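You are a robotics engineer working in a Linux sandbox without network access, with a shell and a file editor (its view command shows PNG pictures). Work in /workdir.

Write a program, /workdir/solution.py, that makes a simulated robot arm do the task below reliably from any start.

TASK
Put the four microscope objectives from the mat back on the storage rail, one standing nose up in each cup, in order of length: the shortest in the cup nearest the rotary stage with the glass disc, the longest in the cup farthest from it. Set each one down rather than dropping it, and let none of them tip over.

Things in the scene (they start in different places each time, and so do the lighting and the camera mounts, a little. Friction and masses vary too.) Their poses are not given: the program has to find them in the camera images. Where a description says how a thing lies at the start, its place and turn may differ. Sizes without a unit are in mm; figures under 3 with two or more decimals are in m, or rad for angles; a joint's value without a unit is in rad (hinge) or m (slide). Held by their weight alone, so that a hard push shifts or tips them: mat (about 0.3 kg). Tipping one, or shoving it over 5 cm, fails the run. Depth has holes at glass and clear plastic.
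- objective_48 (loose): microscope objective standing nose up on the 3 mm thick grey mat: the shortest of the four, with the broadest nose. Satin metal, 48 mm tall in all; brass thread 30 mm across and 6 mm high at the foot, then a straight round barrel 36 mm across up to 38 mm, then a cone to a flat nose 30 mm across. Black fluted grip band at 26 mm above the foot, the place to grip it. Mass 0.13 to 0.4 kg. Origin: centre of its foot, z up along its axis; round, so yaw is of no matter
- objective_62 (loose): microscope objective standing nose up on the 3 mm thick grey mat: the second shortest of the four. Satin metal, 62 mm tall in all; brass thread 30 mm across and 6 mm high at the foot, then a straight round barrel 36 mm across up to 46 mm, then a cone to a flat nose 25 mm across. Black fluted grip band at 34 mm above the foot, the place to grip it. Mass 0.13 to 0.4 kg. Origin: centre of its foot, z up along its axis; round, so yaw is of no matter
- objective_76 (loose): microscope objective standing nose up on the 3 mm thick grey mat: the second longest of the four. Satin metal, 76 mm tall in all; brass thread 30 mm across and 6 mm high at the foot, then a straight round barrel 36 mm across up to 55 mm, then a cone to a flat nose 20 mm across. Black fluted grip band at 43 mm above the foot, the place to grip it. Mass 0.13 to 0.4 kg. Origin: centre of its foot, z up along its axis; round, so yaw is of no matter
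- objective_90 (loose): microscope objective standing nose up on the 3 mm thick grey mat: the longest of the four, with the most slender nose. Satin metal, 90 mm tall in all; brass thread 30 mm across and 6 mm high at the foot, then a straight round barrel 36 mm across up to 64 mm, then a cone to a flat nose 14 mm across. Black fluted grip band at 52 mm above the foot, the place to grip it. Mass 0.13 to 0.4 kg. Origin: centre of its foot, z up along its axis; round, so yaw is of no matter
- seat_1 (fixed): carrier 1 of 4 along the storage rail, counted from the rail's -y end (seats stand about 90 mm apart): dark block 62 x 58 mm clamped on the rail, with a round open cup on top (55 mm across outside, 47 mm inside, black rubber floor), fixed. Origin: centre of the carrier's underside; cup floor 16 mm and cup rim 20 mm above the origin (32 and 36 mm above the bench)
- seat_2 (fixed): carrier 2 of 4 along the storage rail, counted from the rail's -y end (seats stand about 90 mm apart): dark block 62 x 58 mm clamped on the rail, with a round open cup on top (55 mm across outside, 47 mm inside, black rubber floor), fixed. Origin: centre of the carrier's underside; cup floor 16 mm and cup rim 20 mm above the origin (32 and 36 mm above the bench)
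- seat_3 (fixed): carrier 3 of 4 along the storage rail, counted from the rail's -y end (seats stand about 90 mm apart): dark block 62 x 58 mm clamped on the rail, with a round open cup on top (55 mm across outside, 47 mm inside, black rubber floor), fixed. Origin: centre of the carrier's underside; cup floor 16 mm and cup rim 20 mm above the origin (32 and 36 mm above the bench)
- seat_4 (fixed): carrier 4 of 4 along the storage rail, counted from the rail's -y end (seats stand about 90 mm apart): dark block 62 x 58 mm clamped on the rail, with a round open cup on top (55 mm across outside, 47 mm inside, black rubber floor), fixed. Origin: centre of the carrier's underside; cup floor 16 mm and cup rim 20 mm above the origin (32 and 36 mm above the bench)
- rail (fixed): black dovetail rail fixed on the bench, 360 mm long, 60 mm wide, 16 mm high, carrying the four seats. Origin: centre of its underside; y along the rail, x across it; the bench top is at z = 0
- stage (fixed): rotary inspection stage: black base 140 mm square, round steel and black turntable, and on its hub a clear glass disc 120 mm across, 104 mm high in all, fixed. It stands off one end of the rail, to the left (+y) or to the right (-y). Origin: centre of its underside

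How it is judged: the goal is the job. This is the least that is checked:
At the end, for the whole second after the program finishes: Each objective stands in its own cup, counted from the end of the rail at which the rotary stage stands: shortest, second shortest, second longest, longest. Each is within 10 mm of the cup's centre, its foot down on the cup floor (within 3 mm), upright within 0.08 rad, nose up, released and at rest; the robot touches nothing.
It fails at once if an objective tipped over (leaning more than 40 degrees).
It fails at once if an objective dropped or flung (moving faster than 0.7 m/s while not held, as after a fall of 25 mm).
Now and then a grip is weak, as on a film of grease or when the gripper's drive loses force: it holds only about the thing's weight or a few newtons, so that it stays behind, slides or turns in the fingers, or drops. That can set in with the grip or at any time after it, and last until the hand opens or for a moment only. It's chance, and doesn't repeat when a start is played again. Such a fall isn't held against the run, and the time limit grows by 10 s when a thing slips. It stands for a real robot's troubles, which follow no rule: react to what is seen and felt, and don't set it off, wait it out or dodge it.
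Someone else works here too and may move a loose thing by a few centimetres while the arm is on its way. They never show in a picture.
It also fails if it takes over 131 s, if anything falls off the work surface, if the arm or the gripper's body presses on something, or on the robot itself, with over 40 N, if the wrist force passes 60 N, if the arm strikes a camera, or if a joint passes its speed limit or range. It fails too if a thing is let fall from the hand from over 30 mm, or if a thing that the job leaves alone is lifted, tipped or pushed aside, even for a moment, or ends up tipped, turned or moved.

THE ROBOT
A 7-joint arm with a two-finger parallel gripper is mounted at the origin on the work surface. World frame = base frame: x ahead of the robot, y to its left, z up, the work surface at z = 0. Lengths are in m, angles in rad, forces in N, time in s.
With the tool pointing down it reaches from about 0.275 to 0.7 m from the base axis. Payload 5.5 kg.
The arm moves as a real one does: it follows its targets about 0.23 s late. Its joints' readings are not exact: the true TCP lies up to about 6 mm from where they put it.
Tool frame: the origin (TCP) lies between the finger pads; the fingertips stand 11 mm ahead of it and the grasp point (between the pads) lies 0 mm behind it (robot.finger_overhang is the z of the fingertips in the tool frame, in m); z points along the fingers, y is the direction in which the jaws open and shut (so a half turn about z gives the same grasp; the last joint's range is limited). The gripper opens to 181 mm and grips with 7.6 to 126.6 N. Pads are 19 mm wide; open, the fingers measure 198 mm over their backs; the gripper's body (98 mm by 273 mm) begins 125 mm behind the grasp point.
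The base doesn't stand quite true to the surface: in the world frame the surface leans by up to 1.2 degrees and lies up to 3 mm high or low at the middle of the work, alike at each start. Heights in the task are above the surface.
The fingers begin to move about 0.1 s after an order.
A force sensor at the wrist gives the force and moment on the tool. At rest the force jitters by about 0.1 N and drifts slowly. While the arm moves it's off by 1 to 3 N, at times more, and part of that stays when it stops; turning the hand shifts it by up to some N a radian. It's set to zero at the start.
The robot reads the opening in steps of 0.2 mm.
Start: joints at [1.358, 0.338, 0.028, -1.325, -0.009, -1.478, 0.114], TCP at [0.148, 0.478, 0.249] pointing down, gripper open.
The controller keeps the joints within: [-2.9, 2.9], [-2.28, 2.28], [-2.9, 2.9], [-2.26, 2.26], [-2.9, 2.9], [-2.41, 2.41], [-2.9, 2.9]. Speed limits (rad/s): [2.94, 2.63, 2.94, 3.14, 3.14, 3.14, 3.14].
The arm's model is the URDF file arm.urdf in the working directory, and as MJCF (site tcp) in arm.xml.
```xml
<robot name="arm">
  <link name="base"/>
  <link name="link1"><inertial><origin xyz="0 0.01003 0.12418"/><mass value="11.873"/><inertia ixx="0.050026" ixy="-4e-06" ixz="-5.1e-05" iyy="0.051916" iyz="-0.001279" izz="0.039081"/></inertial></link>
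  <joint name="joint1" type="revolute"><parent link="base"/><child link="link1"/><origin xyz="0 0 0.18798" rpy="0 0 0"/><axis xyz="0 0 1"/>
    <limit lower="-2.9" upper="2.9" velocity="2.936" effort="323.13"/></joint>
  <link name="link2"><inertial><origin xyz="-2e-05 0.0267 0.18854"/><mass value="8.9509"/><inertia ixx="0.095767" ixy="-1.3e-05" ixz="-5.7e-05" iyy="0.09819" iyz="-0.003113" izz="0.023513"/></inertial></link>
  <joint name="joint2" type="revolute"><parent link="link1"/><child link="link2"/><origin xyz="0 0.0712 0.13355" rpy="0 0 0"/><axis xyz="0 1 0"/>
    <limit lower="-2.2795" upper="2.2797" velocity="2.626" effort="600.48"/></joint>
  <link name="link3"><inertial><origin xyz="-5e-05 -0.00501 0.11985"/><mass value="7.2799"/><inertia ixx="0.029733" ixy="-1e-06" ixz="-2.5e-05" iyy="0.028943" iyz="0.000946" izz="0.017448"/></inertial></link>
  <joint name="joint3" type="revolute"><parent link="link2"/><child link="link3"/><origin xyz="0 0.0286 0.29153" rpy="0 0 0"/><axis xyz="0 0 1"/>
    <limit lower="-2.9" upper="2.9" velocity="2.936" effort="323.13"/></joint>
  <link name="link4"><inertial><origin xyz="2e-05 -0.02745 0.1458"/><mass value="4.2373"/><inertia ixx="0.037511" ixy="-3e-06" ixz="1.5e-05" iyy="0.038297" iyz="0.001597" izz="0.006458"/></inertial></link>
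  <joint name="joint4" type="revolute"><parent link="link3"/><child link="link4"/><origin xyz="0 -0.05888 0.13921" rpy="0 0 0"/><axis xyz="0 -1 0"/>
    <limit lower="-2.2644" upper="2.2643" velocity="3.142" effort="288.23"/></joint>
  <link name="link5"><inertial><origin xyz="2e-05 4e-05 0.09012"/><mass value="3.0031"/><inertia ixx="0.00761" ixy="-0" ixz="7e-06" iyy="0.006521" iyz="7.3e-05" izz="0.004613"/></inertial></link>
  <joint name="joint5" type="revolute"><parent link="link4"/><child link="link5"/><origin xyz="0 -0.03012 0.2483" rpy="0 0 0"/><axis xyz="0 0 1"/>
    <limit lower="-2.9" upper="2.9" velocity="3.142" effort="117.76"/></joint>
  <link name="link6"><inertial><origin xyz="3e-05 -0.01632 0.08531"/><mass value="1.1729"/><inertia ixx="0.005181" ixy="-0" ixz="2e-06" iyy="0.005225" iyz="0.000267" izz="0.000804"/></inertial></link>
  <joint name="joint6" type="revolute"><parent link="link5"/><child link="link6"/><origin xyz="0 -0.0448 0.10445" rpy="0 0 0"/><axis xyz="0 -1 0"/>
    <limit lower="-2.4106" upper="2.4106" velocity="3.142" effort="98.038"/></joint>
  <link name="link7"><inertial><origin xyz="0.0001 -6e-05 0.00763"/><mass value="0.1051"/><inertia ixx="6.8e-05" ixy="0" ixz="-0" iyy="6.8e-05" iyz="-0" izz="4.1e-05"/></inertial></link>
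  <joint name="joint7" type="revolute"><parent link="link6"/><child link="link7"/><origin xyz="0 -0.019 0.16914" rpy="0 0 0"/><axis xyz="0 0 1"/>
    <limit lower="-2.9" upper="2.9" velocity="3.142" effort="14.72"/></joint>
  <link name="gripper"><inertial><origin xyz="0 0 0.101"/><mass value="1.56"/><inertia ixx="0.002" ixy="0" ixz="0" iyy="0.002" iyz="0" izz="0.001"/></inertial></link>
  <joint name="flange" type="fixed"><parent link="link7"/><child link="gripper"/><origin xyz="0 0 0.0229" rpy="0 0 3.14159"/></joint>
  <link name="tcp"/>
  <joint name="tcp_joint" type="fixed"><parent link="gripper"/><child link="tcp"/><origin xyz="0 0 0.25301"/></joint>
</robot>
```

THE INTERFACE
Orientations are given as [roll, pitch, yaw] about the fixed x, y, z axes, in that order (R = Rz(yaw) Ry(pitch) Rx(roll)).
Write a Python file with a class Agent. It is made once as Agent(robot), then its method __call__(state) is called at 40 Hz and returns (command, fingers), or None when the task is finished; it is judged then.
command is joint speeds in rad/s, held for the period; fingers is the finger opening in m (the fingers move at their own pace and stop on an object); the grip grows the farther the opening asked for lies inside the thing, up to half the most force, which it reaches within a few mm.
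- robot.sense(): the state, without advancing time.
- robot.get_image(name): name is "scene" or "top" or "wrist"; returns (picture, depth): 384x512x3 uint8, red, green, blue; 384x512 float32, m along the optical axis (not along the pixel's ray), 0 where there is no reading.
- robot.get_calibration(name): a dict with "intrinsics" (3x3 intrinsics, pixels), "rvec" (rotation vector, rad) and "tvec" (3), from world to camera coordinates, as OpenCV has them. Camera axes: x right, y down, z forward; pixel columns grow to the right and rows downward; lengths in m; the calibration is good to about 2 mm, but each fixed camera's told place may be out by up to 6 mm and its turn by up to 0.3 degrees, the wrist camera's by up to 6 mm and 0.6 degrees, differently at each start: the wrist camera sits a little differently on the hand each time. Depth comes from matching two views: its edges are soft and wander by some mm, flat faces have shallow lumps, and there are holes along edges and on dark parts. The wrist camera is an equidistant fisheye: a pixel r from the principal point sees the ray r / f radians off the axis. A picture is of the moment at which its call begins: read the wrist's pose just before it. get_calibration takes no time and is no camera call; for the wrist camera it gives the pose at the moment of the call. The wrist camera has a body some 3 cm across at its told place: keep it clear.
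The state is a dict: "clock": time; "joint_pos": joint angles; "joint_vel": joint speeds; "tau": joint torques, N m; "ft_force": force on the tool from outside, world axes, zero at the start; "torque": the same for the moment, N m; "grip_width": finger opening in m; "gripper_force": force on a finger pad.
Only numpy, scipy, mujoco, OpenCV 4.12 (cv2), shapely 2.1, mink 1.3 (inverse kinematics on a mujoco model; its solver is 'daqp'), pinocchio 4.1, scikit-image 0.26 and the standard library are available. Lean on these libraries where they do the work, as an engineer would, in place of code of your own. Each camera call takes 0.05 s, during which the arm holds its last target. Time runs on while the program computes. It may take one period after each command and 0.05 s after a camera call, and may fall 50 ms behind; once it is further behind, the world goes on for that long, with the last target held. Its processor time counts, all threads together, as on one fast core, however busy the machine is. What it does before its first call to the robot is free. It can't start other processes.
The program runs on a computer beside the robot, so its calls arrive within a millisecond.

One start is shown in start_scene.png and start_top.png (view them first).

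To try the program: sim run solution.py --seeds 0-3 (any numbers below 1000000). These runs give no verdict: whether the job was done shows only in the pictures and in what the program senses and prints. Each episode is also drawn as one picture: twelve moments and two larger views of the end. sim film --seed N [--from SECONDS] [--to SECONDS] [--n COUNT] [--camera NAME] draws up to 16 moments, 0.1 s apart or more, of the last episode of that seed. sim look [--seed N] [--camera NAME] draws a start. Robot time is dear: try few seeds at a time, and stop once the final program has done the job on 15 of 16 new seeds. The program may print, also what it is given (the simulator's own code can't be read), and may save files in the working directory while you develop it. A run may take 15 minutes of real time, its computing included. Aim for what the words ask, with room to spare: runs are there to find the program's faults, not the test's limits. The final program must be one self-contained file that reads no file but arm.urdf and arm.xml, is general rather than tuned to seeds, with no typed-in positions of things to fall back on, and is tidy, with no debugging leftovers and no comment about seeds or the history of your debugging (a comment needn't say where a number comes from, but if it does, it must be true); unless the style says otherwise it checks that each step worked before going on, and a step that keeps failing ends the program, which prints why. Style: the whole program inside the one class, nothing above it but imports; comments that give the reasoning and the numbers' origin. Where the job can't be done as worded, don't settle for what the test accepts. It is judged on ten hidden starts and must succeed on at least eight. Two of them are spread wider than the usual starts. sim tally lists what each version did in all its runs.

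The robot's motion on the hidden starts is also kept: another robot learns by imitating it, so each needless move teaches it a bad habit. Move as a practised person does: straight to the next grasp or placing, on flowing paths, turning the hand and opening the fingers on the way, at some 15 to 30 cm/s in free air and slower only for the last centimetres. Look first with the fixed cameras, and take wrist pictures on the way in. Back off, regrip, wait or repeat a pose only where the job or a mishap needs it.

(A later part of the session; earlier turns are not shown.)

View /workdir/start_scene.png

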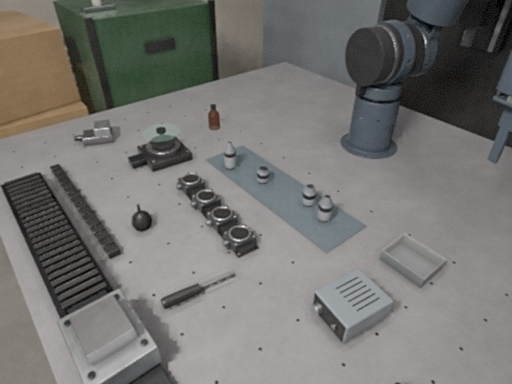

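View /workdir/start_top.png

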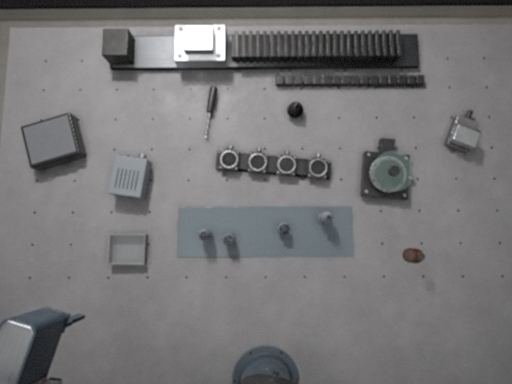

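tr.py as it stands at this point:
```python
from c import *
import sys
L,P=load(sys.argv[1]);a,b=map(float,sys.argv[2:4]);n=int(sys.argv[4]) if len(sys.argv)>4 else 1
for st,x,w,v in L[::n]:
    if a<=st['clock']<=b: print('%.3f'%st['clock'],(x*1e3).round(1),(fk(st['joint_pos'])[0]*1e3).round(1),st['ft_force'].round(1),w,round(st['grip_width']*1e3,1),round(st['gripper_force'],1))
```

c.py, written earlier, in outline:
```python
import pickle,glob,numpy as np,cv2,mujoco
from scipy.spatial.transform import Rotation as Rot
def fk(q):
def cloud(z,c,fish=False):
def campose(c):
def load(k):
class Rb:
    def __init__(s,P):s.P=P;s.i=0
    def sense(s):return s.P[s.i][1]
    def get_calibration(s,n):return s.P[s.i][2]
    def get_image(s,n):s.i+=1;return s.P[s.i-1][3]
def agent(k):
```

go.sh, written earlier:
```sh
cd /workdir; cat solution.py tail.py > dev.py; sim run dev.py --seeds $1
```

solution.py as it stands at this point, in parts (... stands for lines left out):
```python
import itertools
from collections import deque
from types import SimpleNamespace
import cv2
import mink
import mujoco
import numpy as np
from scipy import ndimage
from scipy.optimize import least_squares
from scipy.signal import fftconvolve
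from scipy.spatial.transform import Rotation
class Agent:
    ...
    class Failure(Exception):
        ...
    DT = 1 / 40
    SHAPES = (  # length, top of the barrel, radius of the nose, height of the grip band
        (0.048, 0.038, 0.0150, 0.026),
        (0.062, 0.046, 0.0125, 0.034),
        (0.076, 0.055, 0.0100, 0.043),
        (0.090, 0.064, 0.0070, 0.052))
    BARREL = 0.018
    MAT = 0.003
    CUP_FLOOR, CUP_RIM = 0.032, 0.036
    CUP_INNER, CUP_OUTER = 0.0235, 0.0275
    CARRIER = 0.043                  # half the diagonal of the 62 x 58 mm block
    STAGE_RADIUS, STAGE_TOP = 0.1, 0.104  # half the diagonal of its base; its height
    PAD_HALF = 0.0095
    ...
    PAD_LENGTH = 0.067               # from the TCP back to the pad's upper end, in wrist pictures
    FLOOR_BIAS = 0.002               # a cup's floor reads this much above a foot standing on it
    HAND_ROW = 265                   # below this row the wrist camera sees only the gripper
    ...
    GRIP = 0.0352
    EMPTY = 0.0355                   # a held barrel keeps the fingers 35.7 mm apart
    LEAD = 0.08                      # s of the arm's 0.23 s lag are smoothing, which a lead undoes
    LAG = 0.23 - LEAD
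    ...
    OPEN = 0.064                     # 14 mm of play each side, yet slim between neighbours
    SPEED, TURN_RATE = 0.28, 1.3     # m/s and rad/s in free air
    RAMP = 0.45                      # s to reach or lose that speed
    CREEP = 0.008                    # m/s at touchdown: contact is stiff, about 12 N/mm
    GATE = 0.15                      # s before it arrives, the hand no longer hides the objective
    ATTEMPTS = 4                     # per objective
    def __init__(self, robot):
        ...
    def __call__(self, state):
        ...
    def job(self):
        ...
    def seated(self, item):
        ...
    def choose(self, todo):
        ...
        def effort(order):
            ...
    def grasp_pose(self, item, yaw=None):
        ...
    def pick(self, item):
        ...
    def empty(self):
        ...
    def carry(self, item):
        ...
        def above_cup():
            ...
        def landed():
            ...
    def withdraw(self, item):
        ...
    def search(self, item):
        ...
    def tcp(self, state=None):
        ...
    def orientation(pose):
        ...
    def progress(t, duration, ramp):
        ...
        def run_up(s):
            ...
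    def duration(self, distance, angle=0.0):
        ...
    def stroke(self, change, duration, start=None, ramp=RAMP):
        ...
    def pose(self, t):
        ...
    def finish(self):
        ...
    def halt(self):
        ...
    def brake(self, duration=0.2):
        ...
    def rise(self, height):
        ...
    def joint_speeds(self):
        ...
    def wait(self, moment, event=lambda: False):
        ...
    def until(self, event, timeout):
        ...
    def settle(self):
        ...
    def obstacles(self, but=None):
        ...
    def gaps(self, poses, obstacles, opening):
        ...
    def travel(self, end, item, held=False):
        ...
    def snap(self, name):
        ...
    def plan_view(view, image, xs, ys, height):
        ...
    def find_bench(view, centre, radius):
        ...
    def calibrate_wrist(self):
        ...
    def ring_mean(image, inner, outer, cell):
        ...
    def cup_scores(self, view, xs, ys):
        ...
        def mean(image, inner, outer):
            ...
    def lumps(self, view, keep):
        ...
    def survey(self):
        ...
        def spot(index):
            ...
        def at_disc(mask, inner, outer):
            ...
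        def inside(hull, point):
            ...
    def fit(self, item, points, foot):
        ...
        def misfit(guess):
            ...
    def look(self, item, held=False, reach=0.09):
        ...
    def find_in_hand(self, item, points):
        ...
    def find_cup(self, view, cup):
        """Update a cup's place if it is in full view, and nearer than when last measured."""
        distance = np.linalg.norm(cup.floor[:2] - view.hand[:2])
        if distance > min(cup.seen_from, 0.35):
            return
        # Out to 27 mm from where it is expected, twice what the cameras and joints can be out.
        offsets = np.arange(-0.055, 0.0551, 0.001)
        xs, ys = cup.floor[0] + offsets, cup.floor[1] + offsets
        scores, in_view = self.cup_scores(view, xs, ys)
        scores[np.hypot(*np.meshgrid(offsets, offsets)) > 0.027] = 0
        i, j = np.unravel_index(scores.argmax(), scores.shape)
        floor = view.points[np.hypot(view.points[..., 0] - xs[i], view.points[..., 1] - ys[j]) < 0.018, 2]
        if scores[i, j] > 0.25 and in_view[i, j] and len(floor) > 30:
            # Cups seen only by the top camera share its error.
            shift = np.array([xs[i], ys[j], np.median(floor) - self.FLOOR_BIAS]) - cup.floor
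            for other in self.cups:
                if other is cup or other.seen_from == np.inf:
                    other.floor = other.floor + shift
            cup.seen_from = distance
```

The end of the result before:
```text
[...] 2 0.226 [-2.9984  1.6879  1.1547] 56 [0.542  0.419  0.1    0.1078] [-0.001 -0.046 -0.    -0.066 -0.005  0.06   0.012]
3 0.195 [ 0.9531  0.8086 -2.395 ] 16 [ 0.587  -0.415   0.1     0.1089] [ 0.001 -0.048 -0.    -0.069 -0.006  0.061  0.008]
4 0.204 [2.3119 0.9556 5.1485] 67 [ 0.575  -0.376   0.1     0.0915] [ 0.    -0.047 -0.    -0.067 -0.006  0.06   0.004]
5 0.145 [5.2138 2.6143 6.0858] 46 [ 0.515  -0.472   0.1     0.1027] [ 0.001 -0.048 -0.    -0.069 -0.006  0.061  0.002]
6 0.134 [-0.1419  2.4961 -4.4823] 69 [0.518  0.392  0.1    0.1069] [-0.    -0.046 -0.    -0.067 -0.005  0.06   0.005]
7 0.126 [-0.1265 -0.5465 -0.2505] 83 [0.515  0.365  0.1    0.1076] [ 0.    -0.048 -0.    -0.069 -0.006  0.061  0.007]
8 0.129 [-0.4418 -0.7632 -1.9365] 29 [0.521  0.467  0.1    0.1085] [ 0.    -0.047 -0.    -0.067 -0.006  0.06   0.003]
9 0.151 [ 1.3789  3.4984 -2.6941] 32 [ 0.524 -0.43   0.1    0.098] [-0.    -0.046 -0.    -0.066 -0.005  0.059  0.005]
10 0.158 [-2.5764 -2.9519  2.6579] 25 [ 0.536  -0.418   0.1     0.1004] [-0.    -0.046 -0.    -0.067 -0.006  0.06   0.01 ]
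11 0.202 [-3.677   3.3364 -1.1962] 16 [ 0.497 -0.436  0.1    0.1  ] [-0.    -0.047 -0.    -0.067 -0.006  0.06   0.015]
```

```bash
cd /workdir; rm logs/*; sh go.sh 0-3; grep -hv pic\  logs/*.txt
```

```text
seed 0: ran (7.56 s, 0.06 s of it while the program computed)
  peaks (forces smoothed over 0.04 s; joint_speed as a share of its limit): {'wrist_N': 12.44, 'joint_speed': 0.52}
  printed:
    LOG 1799223918_12301
    Stopped: objective_90 is nowhere to be seen standing
    final [[-207.6, -236.3, -227.3], [-239.6, -67.5, -225.3], [-193.2, 67.3, -223.4], [-3.2, 1.6, -62.9]] [0, 0, 0, 1]
seed 1: ran (7.17 s)
  peaks (forces smoothed over 0.04 s; joint_speed as a share of its limit): {'wrist_N': 17.94, 'joint_speed': 0.57}
  printed:
    LOG 1799223918_12304
    Stopped: objective_90 is nowhere to be seen standing
    final [[-187.8, -309.0, -231.2], [-169.0, -155.9, -229.4], [-221.3, -304.2, -239.3], [-4.1, -0.3, -70.9]] [0, 0, 0, 1]
seed 2: ran (7.15 s)
  peaks (forces smoothed over 0.04 s; joint_speed as a share of its limit): {'wrist_N': 16.44, 'joint_speed': 0.48}
  printed:
    LOG 1799223920_12305
    Stopped: objective_90 is nowhere to be seen standing
    final [[-164.5, -345.8, -198.8], [-221.1, -327.1, -198.5], [-172.7, 31.9, -192.0], [-0.9, 3.6, -48.1]] [0, 0, 0, 1]
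seed 3: ran (7.92 s)
  peaks (forces smoothed over 0.04 s; joint_speed as a share of its limit): {'wrist_N': 19.72, 'joint_speed': 0.52}
  printed:
    LOG 1799223920_12307
    Stopped: objective_48 is nowhere to be seen standing
    final [[-3.3, 1.0, -55.7], [-127.1, 302.6, -199.6], [-163.7, -147.2, -203.9], [-124.2, -6.7, -202.2]] [1, 0, 0, 0]
seed 0 drawn, picture: /workdir/pics/film_25_0.png
seed 1 drawn, picture: /workdir/pics/film_25_1.png
seed 2 drawn, picture: /workdir/pics/film_25_2.png
seed 3 drawn, picture: /workdir/pics/film_25_3.png
4 run
0.00 PICK objective_90 [474.   93.9   4.6]
3.48  picked True yaw -0.17 err [0.8 0.2 0.8]
5.48  carried True foot-cup [ -3.2   1.6 -62.9] F [-1.0, -3.1, 1.0]
0.00 PICK objective_90 [ 3.937e+02  1.537e+02 -3.000e-01]
3.02  picked True yaw 0.49 err [0.9 0.2 0.9]
5.10  carried True foot-cup [ -4.1  -0.3 -70.9] F [0.3, 1.2, 0.4]
0.00 PICK objective_90 [403.3 233.4   5.1]
2.83  picked True yaw -0.1 err [ 1.2 -0.   1. ]
5.08  carried True foot-cup [ -0.9   3.6 -48.1] F [-0.4, -0.8, -1.6]
0.00 PICK objective_48 [423.5 -81.7  10.9]
3.73  picked True yaw 0.1 err [1.  0.  0.9]
5.55  carried True foot-cup [ -3.3   1.  -55.7] F [1.7, -1.2, -0.8]
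```

```bash
cd /workdir; python - <<'E'
s=open('solution.py').read()
a="""        floor = view.points[np.hypot(view.points[..., 0] - xs[i], view.points[..., 1] - ys[j]) < 0.018, 2]
"""
assert a in s
s=s.replace(a,"""        floor = view.points[(np.hypot(view.points[..., 0] - xs[i], view.points[..., 1] - ys[j]) < 0.018)
                            & (np.abs(view.height - self.CUP_FLOOR) < 0.008), 2]
""")
open('solution.py','w').write(s)
E
rm logs/*; sh go.sh 0-3; grep -hv pic\  logs/*.txt
```

```text
seed 0: ran (24.45 s)
  peaks (forces smoothed over 0.04 s; joint_speed as a share of its limit): {'wrist_N': 22.78, 'joint_speed': 0.38}
  printed:
    LOG 1799223969_17227
    All four objectives stand in their cups
    final [[1.3, -1.0, 0.2], [0.0, -0.7, 0.1], [-0.8, 0.6, -0.9], [0.4, 1.9, -2.0]] [1, 1, 1, 1]
seed 1: ran (26.35 s)
  peaks (forces smoothed over 0.04 s; joint_speed as a share of its limit): {'wrist_N': 24.29, 'joint_speed': 0.39}
  printed:
    LOG 1799223970_17228
    All four objectives stand in their cups
    final [[3.3, 0.8, 0.4], [1.5, -0.2, 0.6], [0.8, 0.0, 0.2], [1.3, 1.2, -0.2]] [1, 1, 1, 1]
seed 2: ran (25.7 s)
  peaks (forces smoothed over 0.04 s; joint_speed as a share of its limit): {'wrist_N': 28.36, 'joint_speed': 0.33}
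  printed:
    LOG 1799223970_17234
    All four objectives stand in their cups
    final [[3.2, -0.3, -0.4], [2.6, -1.4, 0.2], [2.6, -1.6, 0.2], [0.7, -0.7, 1.4]] [1, 1, 1, 1]
seed 3: ran (23.97 s, 0.05 s of it while the program computed)
  peaks (forces smoothed over 0.04 s; joint_speed as a share of its limit): {'wrist_N': 27.33, 'joint_speed': 0.34}
  printed:
    LOG 1799223970_17230
    All four objectives stand in their cups
    final [[0.9, 0.9, 0.5], [2.1, 0.6, 0.3], [0.6, -1.2, 0.4], [1.7, -0.2, -0.1]] [1, 1, 1, 1]
seed 0 drawn, picture: /workdir/pics/film_29_0.png
seed 1 drawn, picture: /workdir/pics/film_29_1.png
seed 2 drawn, picture: /workdir/pics/film_29_2.png
seed 3 drawn, picture: /workdir/pics/film_29_3.png
4 run
0.00 PICK objective_90 [474.   93.9   4.6]
3.40  picked True yaw -0.17 err [0.8 0.2 0.9]
6.17  carried True foot-cup [ 1.5  0.  -0.8] F [1.9, 0.5, 9.3]
6.30  released foot-cup [ 1.1  0.  -0.5]
6.30 PICK objective_48 [ 476.2 -155.5    1.6]
8.57  picked True yaw -0.03 err [ 0.8 -0.8  1.1]
11.40  carried True foot-cup [ 1.6  0.1 -0.5] F [0.0, 1.1, 13.6]
11.53  released foot-cup [ 1.8  0.3 -0.4]
11.53 PICK objective_76 [448.1 -21.6   4. ]
14.25  picked True yaw 0.59 err [ 0.8 -0.1  0.8]
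16.57  carried True foot-cup [ 0.9  0.1 -0.2] F [0.1, 1.0, 5.5]
16.70  released foot-cup [ 1.1  0.3 -0.3]
16.70 PICK objective_62 [422.6 -81.7   3.1]
19.38  picked True yaw 0.59 err [ 0.5 -0.8  0.6]
22.07  carried True foot-cup [ 0.6 -0.6 -0.5] F [-0.7, 1.4, 11.2]
22.93  released foot-cup [ 0.  -0.7  0.1]
0.00 PICK objective_90 [ 3.937e+02  1.537e+02 -3.000e-01]
3.02  picked True yaw 0.49 err [0.9 0.2 0.9]
5.83  carried True foot-cup [ 0.8  0.4 -0.3] F [-2.4, 2.2, 17.8]
5.95  released foot-cup [ 0.7  0.5 -0.1]
5.95 PICK objective_76 [ 457.7 -215.2   -6.6]
9.57  picked True yaw 0.49 err [ 0.2 -0.5  0.1]
12.70  carried True foot-cup [0.8 0.1 0.4] F [-1.9, -0.6, 14.8]
12.82  released foot-cup [0.9 0.  0.5]
12.82 PICK objective_48 [448.  -44.9   3.3]
15.50  picked True yaw 0.49 err [ 1.2 -0.5  1.3]
18.62  carried True foot-cup [3.  1.8 0.6] F [-2.1, 0.7, 11.7]
18.75  released foot-cup [3.3 1.9 0.8]
18.75 PICK objective_62 [489.1  30.    4.4]
21.60  picked True yaw 0.49 err [ 0.6 -0.5  0.7]
23.98  carried True foot-cup [ 1.  -0.   0.5] F [-0.7, 1.0, 9.6]
24.82  released foot-cup [ 1.5 -0.2  0.6]
0.00 PICK objective_48 [423.5 -81.7  10.9]
3.77  picked True yaw 0.1 err [0.1 0.1 0.6]
6.25  carried True foot-cup [ 1.4 -0.4  0.4] F [0.9, 1.2, 14.5]
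6.38  released foot-cup [ 1.5 -1.1  0.6]
6.38 PICK objective_90 [472.7  -1.7   4.8]
9.15  picked True yaw 0.1 err [ 1.2 -0.2  1.3]
11.28  carried True foot-cup [ 2.3  0.3 -0.3] F [-0.3, 2.6, 21.0]
11.40  released foot-cup [2.3 0.  0. ]
11.40 PICK objective_62 [476.  125.7   6.5]
13.82  picked True yaw -0.28 err [ 1.3 -0.2  1.2]
16.60  carried True foot-cup [ 1.9 -0.3  0.2] F [2.2, 1.8, 14.2]
16.73  released foot-cup [ 1.7 -0.8  0.3]
16.73 PICK objective_76 [ 436.4 -232.3    2.5]
19.23  picked True yaw -0.17 err [ 0.5 -0.5  0.7]
21.57  carried True foot-cup [ 0.5 -0.8  0.2] F [-2.4, 0.0, 9.6]
22.45  released foot-cup [ 0.6 -1.2  0.4]
0.00 PICK objective_90 [403.3 233.4   5.1]
2.83  picked True yaw -0.1 err [ 1.2 -0.   1. ]
5.72  carried True foot-cup [ 0.7  0.1 -0.1] F [0.4, 1.4, 8.4]
5.85  released foot-cup [ 0.8 -0.4 -0.1]
5.85 PICK objective_48 [ 489.5 -167.8    0.7]
8.05  picked True yaw 0.21 err [ 1.  -0.6  1.3]
11.05  carried True foot-cup [2.3 0.9 1. ] F [-0.2, 1.8, 17.7]
11.18  released foot-cup [2.7 0.7 1.1]
11.18 PICK objective_62 [ 414.9 -236.1    0. ]
15.22  picked True yaw 0.21 err [ 0.9 -0.5  1.2]
18.23  carried True foot-cup [2.  0.5 0.8] F [0.6, 0.9, 19.1]
18.35  released foot-cup [ 2.  -0.1  1. ]
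18.35 PICK objective_76 [448.4  29.    1.5]
21.02  picked True yaw 0.21 err [ 0.6 -0.7  0.6]
23.30  carried True foot-cup [ 2.3 -0.4  0. ] F [-0.5, 0.7, 4.0]
24.18  released foot-cup [ 2.6 -1.6  0.2]
```

View /workdir/pics/film_29_2.png

```bash
cd /workdir; cat logs/*17234.txt; python tr.py 17234 2.2 8.3 2
cat > pl.py <<'E'
from c import *
import sys
rows=[]
for k in sys.argv[1:]:
    L,P=load(k);t=np.array([l[0]['clock'] for l in L]);X=np.array([fk(l[0]['joint_pos'])[0] for l in L]);v=np.r_[0,np.linalg.norm(np.diff(X,axis=0),axis=1)/np.diff(t)]
    F=np.array([l[0]['ft_force'][2] for l in L]);w=np.array([l[0]['grip_width'] for l in L])
    im=np.full((330,1800,3),255,np.uint8);s=1400/max(t[-1],26)
    for g in range(0,4):cv2.line(im,(0,320-g*90),(1400,320-g*90),(220,220,220))
    for g in range(0,int(t[-1])+1):cv2.line(im,(int(g*s),315),(int(g*s),330),(0,0,0))
    for y,c in ((v*900,(0,0,255)),(X[:,2]*900,(255,0,0)),(F*3,(0,160,0)),(w*900,(150,150,150))):cv2.polylines(im,[np.int32(np.c_[t*s,320-y])],False,c)
    cv2.polylines(im,[np.int32(np.c_[1400+(X[:,0]-.35)*1000,320-X[:,2]*1000])],False,(0,0,0))
    rows.append(im)
cv2.imwrite('m.png',np.vstack(rows))
E
python pl.py 17227 17228 17234 17230
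```

View /workdir/m.png

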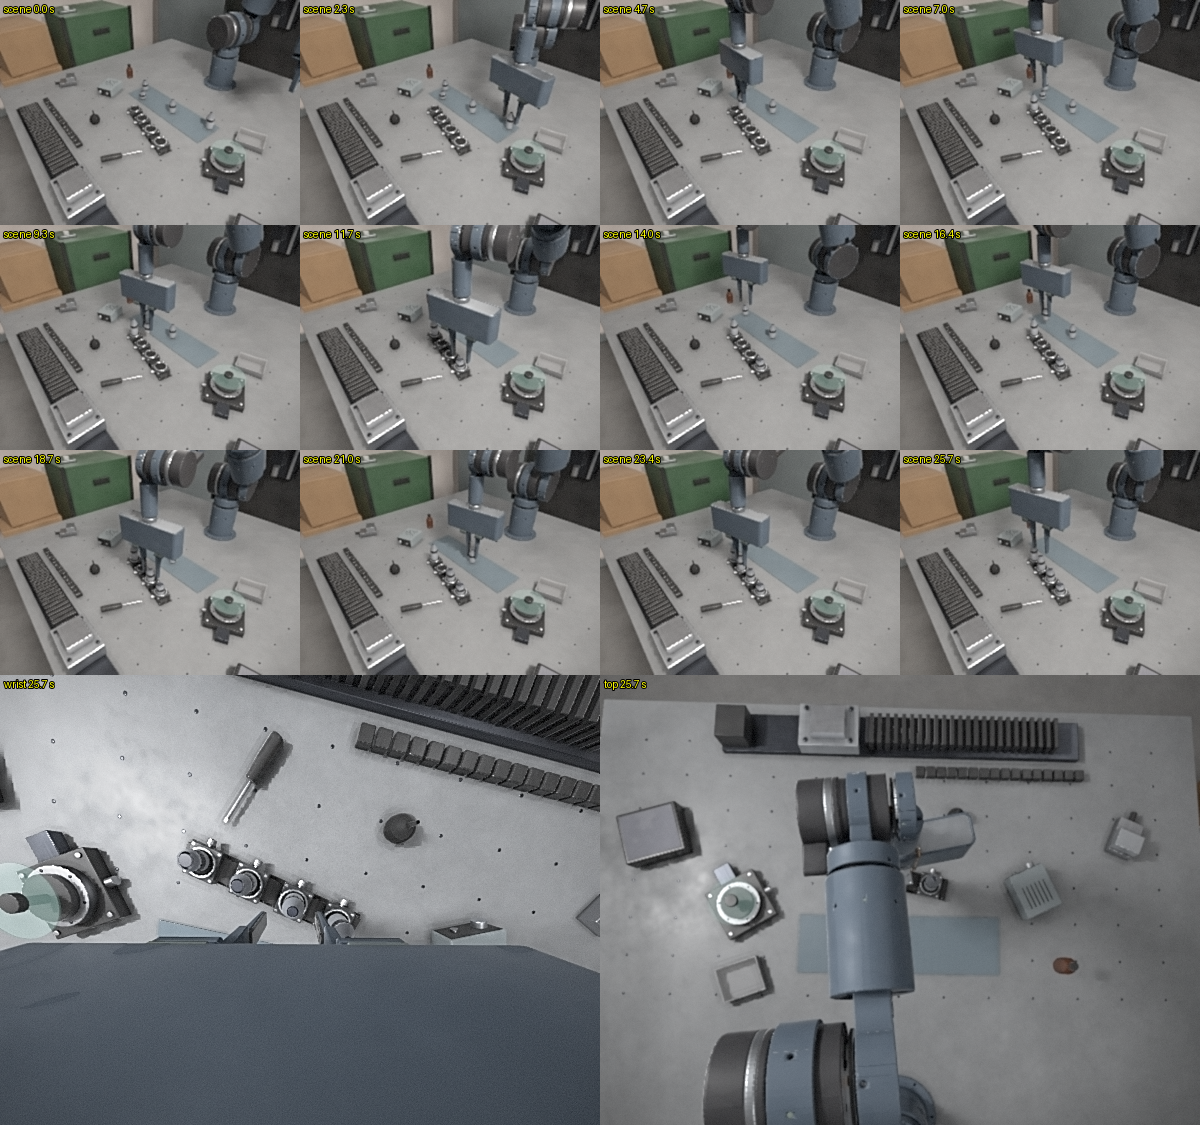

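```text
0.00 PICK objective_90 [403.3 233.4   5.1]
1.23  pic 2 46ms True tcp [303.7 332.6 242.8] 90 [0.3 0.7 2. ]
1.73  pic 3 61ms True tcp [390.5 251.1 161.7] 76 [ 0.3 -3.   2.5] 90 [-0.3 -0.3 -0. ]
2.12  pic 4 88ms True tcp [405.3 236.4  88.2] 76 [-0.3  0.1  0.1] 90 [-0.1  0.3 -0.1]
2.83  picked True yaw -0.1 err [ 1.2 -0.   1. ]
4.65  pic 5 66ms True tcp [576.1 -30.9 105.5] hold [-1.1 -0.  53.3] CUP [-5.  -7.  -0.5] 0.06
5.00  pic 6 30ms True tcp [600.9 -79.2  97.1] hold [-1.3 -0.  53.2]
5.72  carried True foot-cup [ 0.7  0.1 -0.1] F [0.4, 1.4, 8.4]
5.85  pic 7 31ms True tcp [602.1 -86.   82.8] 90 [ 0.1 -0.6  0.1]
5.85  released foot-cup [ 0.8 -0.4 -0.1]
5.85 PICK objective_48 [ 489.5 -167.8    0.7]
6.53  pic 8 38ms False tcp [592.8 -93.2 139.7] CUP [ 4.   0.  -3.3] 0.28 90 [ 0.2 -1.  -0.4]
7.03  pic 9 85ms True tcp [ 510.7 -157.2  116.1] 48 [-6.1 -6.9  1.8] 76 [ 2.8 -2.5 -3. ] 90 [ 0.4 -0.3 -0.5]
7.38  pic 10 89ms True tcp [ 491.7 -171.2   56.5] 48 [0.2 0.4 0.2] 76 [-0.2  0.5 -0.2]
8.05  picked True yaw 0.21 err [ 1.  -0.6  1.3]
9.95  pic 11 31ms True tcp [634.1 127.2  79. ] hold [-1.2 -0.  27.4] CUP [-1.   3.   2.1] 0.06
10.30  pic 12 56ms True tcp [657.1 178.7  71.5] hold [-1.3 -0.  27.4]
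11.05  carried True foot-cup [2.3 0.9 1. ] F [-0.2, 1.8, 17.7]
11.18  pic 13 27ms True tcp [660.3 182.2  59.5] 48 [ 0.4 -0.2  0.1]
11.18  released foot-cup [2.7 0.7 1.1]
11.18 PICK objective_62 [ 414.9 -236.1    0. ]
13.05  pic 14 67ms False tcp [ 487.2 -118.2  118.6] CUP [-1.  -6.  -0.9] 0.26 76 [-0.3  0.5  0.6] 90 [-0.3 -0.1  0.6]
13.55  pic 15 38ms True tcp [ 428.4 -221.6  113.4] 62 [-5.7 -8.7  2. ] 76 [ 0.4 -0.8 -0.9] 90 [ 0.  -0.4 -2. ]
13.97  pic 16 63ms True tcp [ 408.6 -237.    88.6] 62 [-0.1  0.2  0.3] 76 [ 0.4 -1.5 -0.5]
14.55  pic 17 57ms True tcp [ 413.1 -246.    67.3] 62 [ 0.3 -0.2 -0.2]
15.22  picked True yaw 0.21 err [ 0.9 -0.5  1.2]
17.15  pic 18 66ms True tcp [604.3  38.1  86.2] hold [-0.9 -0.  35.3] CUP [0. 4. 1.] 0.06
17.50  pic 19 75ms True tcp [636.7  87.7  80.3] hold [-0.7 -0.  35.4]
18.23  carried True foot-cup [2.  0.5 0.8] F [0.6, 0.9, 19.1]
18.35  pic 20 57ms True tcp [640.4  92.6  66.6] 48 [ 0.3 -1.4 -0.7] 62 [-0.  -0.6  0.2]
18.35  released foot-cup [ 2.  -0.1  1. ]
18.35 PICK objective_76 [448.4  29.    1.5]
19.20  pic 21 91ms False tcp [584.5  75.2 128.4] CUP [-3.   0.   1.1] 0.08 48 [ 0.4 -0.2  0.3] 62 [ 0.3 -1.1 -0. ] 90 [-1.3  1.3  3.2]
19.70  pic 22 72ms True tcp [472.5  36.4 128.6] 48 [-0.1 -0.9  0. ] 62 [ 0.1 -0.4  0.1] 76 [-1.1  2.4  3. ] 90 [ 0.9 -0.1  0.5]
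20.12  pic 23 40ms True tcp [452.6  30.2  76.2] 76 [ 0.1  0.2 -0.1] 90 [ 0.1  0.4 -0. ]
21.02  picked True yaw 0.21 err [ 0.6 -0.7  0.6]
22.12  pic 24 57ms True tcp [558.5  17.   95.6] hold [-0.5 -0.  43.5] CUP [ 2.   0.  -0.4] 0.06
22.48  pic 25 35ms True tcp [614.4   7.5  87.9] hold [-1.  -0.  43.6]
23.30  carried True foot-cup [ 2.3 -0.4  0. ] F [-0.5, 0.7, 4.0]
23.43  pic 26 65ms True tcp [622.3   1.7  74. ] 48 [ 0.2  1.4 -1.1] 62 [-0.  1. -1.] 76 [ 0.5 -0.7  0.1]
24.18  pic 27 38ms True tcp [621.2   0.9 141.5] 48 [-0.3  0.   0. ] 62 [ 0.3 -0.8  0.1] 76 [-0.2 -0.5  0. ]
24.18  released foot-cup [ 2.6 -1.6  0.2]
2.200 [ 403.2  233.8   61.4 -104.7] [404.7 235.7  77. ] [-0.5  0.6 -1.6] 0.064 64.0 0.0
2.250 [ 403.2  233.9   59.6 -104.7] [404.3 235.3  71.3] [-1.3 -0.5 -0.8] 0.064 64.0 0.0
2.300 [ 403.1  234.    59.  -104.7] [404.2 235.   67.2] [ 0.3 -0.3 -0.7] 0.064 64.0 0.0
2.350 [ 403.1  234.1   58.9 -104.7] [404.2 234.7  64.3] [-0.1  0.1 -0.6] 0.064 64.0 0.0
2.400 [ 403.1  234.1   58.9 -104.7] [404.2 234.6  62.5] [-0.4 -0.2 -0.3] 0.064 64.0 0.0
2.450 [ 403.1  234.1   58.9 -104.7] [404.3 234.5  61.5] [-0.3 -0.3 -0.6] 0.0352 64.0 0.0
2.500 [ 403.1  234.1   58.9 -104.7] [404.4 234.4  61.1] [-0.2 -0.3 -0.6] 0.0352 64.0 0.0
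2.550 [ 403.1  234.1   58.9 -104.7] [404.5 234.4  60.9] [-0.2 -0.2 -0.4] 0.0352 64.0 0.0
2.600 [ 403.1  234.1   58.9 -104.7] [404.5 234.4  60.8] [-0.1 -0.3 -0.2] 0.0352 59.3 0.0
2.650 [ 403.1  234.1   58.9 -104.7] [404.5 234.3  60.6] [-0.  -0.2 -0.4] 0.0352 50.6 0.0
2.700 [ 403.1  234.1   58.9 -104.7] [404.4 234.2  60.3] [-0.3 -0.5  0.2] 0.0352 41.3 0.0
2.750 [ 403.1  234.1   58.9 -104.7] [404.3 234.1  60.1] [0.  2.  1.2] 0.0352 37.3 1.1
2.800 [ 403.1  234.1   58.9 -104.7] [404.2 234.1  59.9] [-0.3  0.2  1.9] 0.0352 36.0 1.5
2.850 [ 403.1  234.1   59.2 -104.7] [404.3 234.1  59.9] [-0.3  0.9 15.9] 0.0352 35.6 15.8
2.900 [ 403.1  234.1   60.7 -104.7] [404.3 234.1  59.9] [-0.5  0.7 16.4] 0.0352 35.6 17.9
2.950 [ 403.1  234.1   64.5 -104.7] [404.3 234.1  59.9] [-0.5  0.6 16.6] 0.0352 35.6 18.1
3.000 [ 403.1  234.1   70.5 -104.7] [404.3 234.1  59.9] [-0.3  0.7 16.6] 0.0352 35.6 18.1
3.050 [ 403.1  234.1   78.3 -104.7] [404.  233.9  59.9] [ 4.   2.9 11.1] 0.0352 35.6 18.1
3.100 [ 403.1  234.1   86.5 -104.7] [401.  231.6  60.5] [-0.1  0.3 -6.1] 0.0352 35.6 18.1
3.150 [ 403.1  234.1   93.9 -104.7] [398.  229.2  63.7] [-1.4 -1.8 -5.5] 0.0352 35.6 18.1
3.200 [ 403.4  233.6   99.3 -104.7] [397.8 228.9  70. ] [-1.6 -1.2 -4.7] 0.0352 35.6 18.1
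3.250 [ 404.4  232.1  102.3 -104.7] [399.1 229.6  77.8] [-0.7 -0.5 -3.5] 0.0352 35.6 18.1
3.300 [ 406.4  229.   103.3 -104.7] [400.5 230.5  85.5] [ 0.3 -1.1 -2.1] 0.0352 35.6 18.1
3.350 [ 409.6  224.   103.4 -104.7] [401.6 231.2  91.9] [ 0.3 -0.4 -1.7] 0.0352 35.6 18.1
3.400 [ 414.2  216.9  103.4 -104.7] [403.  231.1  96.6] [-0.9  1.3 -1.9] 0.0352 35.6 18.1
3.450 [ 419.9  208.   103.4 -104.7] [405.3 229.1  99.5] [-1.4  2.4 -2.4] 0.0352 35.6 18.1
3.500 [ 426.7  197.5  103.4 -104.7] [408.5 224.8 101. ] [-1.3  1.7 -2.7] 0.0352 35.6 18.1
3.550 [ 434.1  186.1  103.4 -104.7] [413.  218.3 102. ] [-0.4  1.7 -3.5] 0.0352 35.6 18.1
3.600 [ 441.6  174.3  103.4 -104.7] [418.7 210.1 103.2] [-1.4  0.8 -3.1] 0.0352 35.6 18.1
3.650 [ 449.2  162.5  103.4 -104.7] [425.4 200.6 104.3] [-0.5 -0.5 -3.4] 0.0352 35.6 18.1
3.700 [ 456.8  150.8  103.4 -104.7] [432.8 190.  105. ] [-0.3 -0.7 -2.8] 0.0352 35.6 18.1
3.750 [ 464.4  139.   103.4 -104.7] [440.2 178.8 105.3] [-0.8  0.3 -2.5] 0.0352 35.6 18.1
3.800 [ 472.   127.2  103.4 -104.7] [447.8 167.2 105.4] [-0.  1. -2.] 0.0352 35.6 18.1
3.850 [ 479.6  115.5  103.4 -104.7] [455.2 155.5 105.3] [-0.9 -0.1 -1.6] 0.0352 35.6 18.1
3.900 [ 487.2  103.7  103.4 -104.7] [462.7 143.8 105.2] [-0.7  0.6 -2.7] 0.0352 35.6 18.1
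3.950 [ 494.8   91.9  103.4 -104.7] [470.2 132.1 105.1] [ 0.8  0.3 -3.1] 0.0352 35.6 18.1
4.000 [ 502.3   80.2  103.4 -104.7] [477.7 120.5 105.1] [ 0.7  1.2 -3.8] 0.0352 35.6 18.1
4.050 [ 509.9   68.4  103.4 -104.7] [485.3 108.8 105.1] [ 1.9 -1.1 -4.8] 0.0352 35.6 18.1
4.100 [ 517.5   56.7  103.4 -104.7] [492.8  97.2 105.2] [ 0.  -0.8 -3.8] 0.0352 35.6 18.1
4.150 [ 525.1   44.9  103.4 -104.7] [500.4  85.5 105.2] [-1.6  0.1 -3.3] 0.0352 35.6 18.1
4.200 [ 532.7   33.1  103.4 -104.7] [507.9  73.9 105.3] [-0.7  0.4 -3. ] 0.0352 35.6 18.1
4.250 [ 540.3   21.4  103.4 -104.7] [515.5  62.2 105.3] [ 0.5  0.2 -3.4] 0.0352 35.6 18.1
4.300 [ 547.9    9.6  103.4 -104.7] [523.   50.6 105.3] [ 0.7  0.3 -3.8] 0.0352 35.6 18.1
4.350 [ 555.5   -2.2  103.4 -104.7] [530.6  39.  105.3] [-1.   0.  -4.3] 0.0352 35.6 18.1
4.400 [ 563.   -13.9  103.4 -104.7] [538.2  27.4 105.4] [-1.3 -0.3 -4. ] 0.0352 35.6 18.1
4.450 [ 570.6  -25.7  103.4 -104.7] [545.8  15.7 105.4] [-0.1  1.  -3.8] 0.0352 35.6 18.1
4.500 [ 578.1  -37.4  103.4 -104.7] [553.4   4.1 105.4] [-2.1  1.3 -1.7] 0.0352 35.6 18.1
4.550 [ 585.2  -48.3  103.4 -104.7] [561.   -7.5 105.5] [-0.4  0.4 -4.1] 0.0352 35.6 18.1
4.600 [ 591.5  -58.   103.4 -104.7] [568.6 -19.1 105.5] [ 0.3 -0.2 -2.9] 0.0352 35.6 18.1
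4.650 [ 596.6  -66.   103.3 -104.7] [576.1 -30.9 105.5] [ 0.1 -1.6 -2.3] 0.0352 35.6 18.1
4.750 [ 600.2  -72.3  102.3 -104.7] [589.5 -52.  105. ] [ 1.6 -1.9 -3.2] 0.0352 35.6 18.1
4.800 [ 602.2  -77.2   99.6 -104.7] [594.4 -60.1 104.3] [ 1.4 -1.  -4. ] 0.0352 35.6 18.1
4.850 [ 602.7  -81.1   95.5 -104.7] [597.8 -66.4 103.4] [ 0.7 -0.5 -3.9] 0.0352 35.6 18.1
4.900 [ 602.2  -83.8   91.3 -104.7] [600.6 -71.6 102.2] [ 0.4 -1.2 -3. ] 0.0352 35.6 18.1
4.950 [ 601.5  -85.3   88.  -104.7] [601.5 -75.9 100. ] [ 1.9 -0.9 -3.2] 0.0352 35.6 18.1
5.000 [ 601.1  -86.    86.5 -104.7] [600.9 -79.2  97.1] [-2.8 -0.7 -6.2] 0.0352 35.6 18.1
5.100 [ 601.1  -86.1   86.2 -104.7] [604.6 -83.8  92.8] [ 1.8 -1.4 -4.3] 0.0352 35.6 18.1
5.150 [ 601.2  -86.1   85.8 -104.7] [604.  -84.8  90.7] [-0.2 -1.2 -4.2] 0.0352 35.6 18.1
5.200 [ 601.3  -86.1   85.3 -104.7] [602.8 -85.3  89.2] [-0.7 -0.4 -4.6] 0.0352 35.6 18.1
5.250 [ 601.3  -86.1   84.9 -104.7] [602.3 -85.4  88.4] [-0.6 -0.2 -3.7] 0.0352 35.6 18.1
5.300 [ 601.3  -86.1   84.5 -104.7] [602.5 -85.4  87.9] [-0.5  0.  -3.8] 0.0352 35.6 18.1
5.350 [ 601.3  -86.1   84.  -104.7] [602.7 -85.5  87.5] [-0.3 -0.1 -3.3] 0.0352 35.6 18.1
5.400 [ 601.3  -86.1   83.6 -104.7] [602.7 -85.5  86.8] [-0.4  0.2 -3.3] 0.0352 35.6 18.1
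5.450 [ 601.3  -86.1   83.2 -104.7] [602.5 -85.5  86.1] [-0.4 -0.2 -3.5] 0.0352 35.6 18.1
5.500 [ 601.3  -86.1   82.8 -104.7] [602.3 -85.5  85.4] [-0.8 -0.3 -3.6] 0.0352 35.6 18.1
5.550 [ 601.3  -86.1   82.4 -104.7] [602.1 -85.5  84.7] [-0.6  0.  -3.5] 0.0352 35.6 18.1
5.600 [ 601.3  -86.1   82.  -104.7] [602.  -85.6  84.1] [-0.4  0.3 -3.5] 0.0352 35.6 18.1
5.650 [ 601.3  -86.1   81.6 -104.7] [601.9 -85.8  83.6] [-0.3 -0.  -3.7] 0.0352 35.6 18.1
5.700 [ 601.3  -86.1   81.2 -104.7] [601.9 -86.   83.1] [ 0.  -0.3 -3.3] 0.0352 35.6 18.1
5.750 [ 601.3  -86.1   83.  -104.7] [602.  -86.   82.9] [-1.7  1.9 17.1] 0.064 35.6 18.0
5.800 [ 601.3  -86.1   83.  -104.7] [602.1 -86.1  82.9] [-2.6  1.  16.7] 0.064 35.6 18.1
5.850 [ 601.3  -86.1   83.  -104.7] [602.1 -86.   82.8] [-0.9 -0.4 -0.8] 0.064 37.1 0.0
5.950 [ 601.3  -86.1   83.6 -104.7] [602.1 -86.1  82.8] [-0.6 -0.2 -0. ] 0.064 54.1 0.0
6.000 [ 601.3  -86.1   85.7 -104.7] [602.1 -86.   82.8] [-0.3 -0.2  0.1] 0.064 60.5 0.0
6.050 [ 601.3  -86.1   90.1 -104.7] [602.1 -86.1  82.9] [-0.6 -0.2  0.3] 0.064 62.8 0.0
6.100 [ 601.3  -86.1   96.8 -104.7] [602.  -86.   82.9] [ 0.9 -0.2  0.1] 0.064 63.5 0.0
6.150 [ 601.3  -86.1  105.6 -104.7] [599.7 -86.   82.9] [ 0.1  0.5 -0.8] 0.064 63.8 0.0
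6.200 [ 601.2  -86.2  115.8 -104.4] [596.3 -85.8  84.4] [-0.8  0.2 -2.9] 0.064 64.0 0.0
6.250 [ 600.4  -86.8  126.3 -102.2] [595.4 -85.9  89.5] [-1.2 -1.1 -2. ] 0.064 64.0 0.0
6.300 [598.4 -88.3 136.  -96.5] [596.3 -86.1  97.8] [ 0.9 -0.6 -1.4] 0.064 64.0 0.0
6.350 [594.6 -91.  144.1 -86. ] [597.3 -86.5 107.6] [ 0.1  1.9 -0.3] 0.064 64.0 0.0
6.400 [589.  -95.1 149.8 -70.1] [597.5 -87.3 117.9] [-0.1 -0.3  0. ] 0.064 64.0 0.0
6.450 [ 581.4 -100.7  153.1  -48.8] [596.4 -88.8 127.4] [1.7 0.5 1.6] 0.064 64.0 0.0
6.500 [ 572.1 -107.4  153.8  -22.8] [593.7 -91.4 135.6] [-2.3  0.3 -0.9] 0.064 64.0 0.0
6.600 [ 561.6 -115.1  152.1    6.8] [ 586.6 -100.9  149. ] [ 1.9 -1.5  1.3] 0.064 64.0 0.0
6.650 [ 550.4 -123.3  148.5   38.3] [ 577.3 -106.6  151.7] [-1.5 -1.4 -0.7] 0.064 64.0 0.0
6.700 [ 539.1 -131.5  143.2   70.1] [ 569.4 -112.3  152.7] [0.6 1.  0.1] 0.064 64.0 0.0
6.750 [ 528.  -139.7  135.9  101.4] [ 561.8 -118.4  151.7] [2.2 1.  1.3] 0.064 64.0 0.0
6.800 [ 517.6 -147.3  127.1  130.6] [ 553.1 -125.2  148.8] [2.8 1.3 1. ] 0.064 64.0 0.0
6.850 [ 508.5 -153.9  117.1  156.2] [ 543.5 -132.7  144. ] [1.2 0.2 1.8] 0.064 64.0 0.0
6.900 [ 501.1 -159.3  106.4  176.9] [ 533.4 -140.3  137.6] [-0.7 -0.7  1.8] 0.064 64.0 0.0
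6.950 [ 495.7 -163.3   95.7  192.2] [ 523.6 -147.7  129.8] [-0.2 -0.6  1.4] 0.064 64.0 0.0
7.000 [ 492.2 -165.8   84.9  202.1] [ 514.7 -154.3  120.9] [ 0.4 -1.4  0.5] 0.064 64.0 0.0
7.100 [ 490.2 -167.3   74.1  207.3] [ 501.2 -164.   101.4] [-0.7 -0.7  0.2] 0.064 64.0 0.0
7.150 [ 489.3 -168.    63.6  209.2] [ 497.  -166.9   92.9] [ 0.4 -1.2  0.4] 0.064 64.0 0.0
7.200 [ 488.6 -168.8   53.8  209.4] [ 494.4 -168.8   85.3] [-1.  -1.   0.1] 0.064 64.0 0.0
7.250 [ 487.6 -169.9   45.4  209.4] [ 493.5 -169.9   77.7] [-1.  -1.   1.3] 0.064 64.0 0.0
7.300 [ 486.4 -171.3   38.7  209.4] [ 493.1 -170.5   69.4] [ 0.6 -0.5  1.2] 0.064 64.0 0.0
7.350 [ 485.2 -172.6   33.9  209.4] [ 492.3 -171.    60.7] [-1.   0.3 -0.3] 0.064 64.0 0.0
7.450 [ 484.3 -173.7   30.8  209.4] [ 489.1 -172.3   45.2] [-0.  -0.7 -1.1] 0.064 64.0 0.0
7.500 [ 483.7 -174.3   29.2  209.4] [ 487.5 -173.2   39.5] [ 0.2 -0.3 -1.2] 0.064 64.0 0.0
7.550 [ 483.6 -174.4   28.6  209.4] [ 486.3 -173.9   35.4] [-0.1 -0.6 -0.6] 0.064 64.0 0.0
7.600 [ 483.6 -174.3   28.6  209.4] [ 485.4 -174.5   32.7] [ 0.  -0.7 -0.3] 0.064 64.0 0.0
7.650 [ 483.6 -174.3   28.6  209.4] [ 484.8 -174.9   31.3] [-0.5 -0.7 -0.7] 0.064 64.0 0.0
7.700 [ 483.6 -174.3   28.6  209.4] [ 484.8 -175.    30.7] [-0.2 -0.3 -0.8] 0.0352 64.0 0.0
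7.750 [ 483.6 -174.3   28.6  209.4] [ 484.9 -175.    30.5] [-0.2 -0.4 -0.6] 0.0352 64.0 0.0
7.800 [ 483.6 -174.3   28.6  209.4] [ 485.  -175.    30.4] [-0.2 -0.3 -0.2] 0.0352 62.5 0.0
7.850 [ 483.6 -174.3   28.6  209.4] [ 485.  -175.    30.3] [-0.3 -0.4 -0.3] 0.0352 55.1 0.0
7.900 [ 483.6 -174.3   28.6  209.4] [ 484.9 -175.    30.2] [-0.5 -0.5 -0.3] 0.0352 45.5 0.0
7.950 [ 483.6 -174.3   28.6  209.4] [ 484.8 -175.    30.1] [-0.2 -0.1  0.3] 0.0352 38.8 1.0
8.000 [ 483.6 -174.3   28.6  209.4] [ 484.7 -174.9   30. ] [ 0.1 -0.4  0.2] 0.0352 36.5 0.0
8.050 [ 483.6 -174.3   28.7  209.4] [ 484.6 -174.9   29.9] [-0.2  0.7 12.3] 0.0352 35.8 10.9
8.100 [ 483.6 -174.3   29.4  209.4] [ 484.6 -174.9   29.8] [-0.1  1.2 20.7] 0.0352 35.6 17.2
8.150 [ 483.6 -174.3   31.9  209.4] [ 484.6 -174.9   29.8] [-0.   1.3 20.6] 0.0352 35.6 17.9
8.200 [ 483.6 -174.3   36.8  209.4] [ 484.6 -174.9   29.8] [-0.1  1.3 20.8] 0.0352 35.6 18.0
8.250 [ 483.6 -174.3   43.8  209.4] [ 484.6 -174.9   29.8] [-0.3  1.3 20.7] 0.0352 35.6 18.0
8.300 [ 483.6 -174.3   52.1  209.4] [ 483.3 -174.6   30. ] [ 2.4 -0.6 -1.5] 0.0352 35.6 17.9
```

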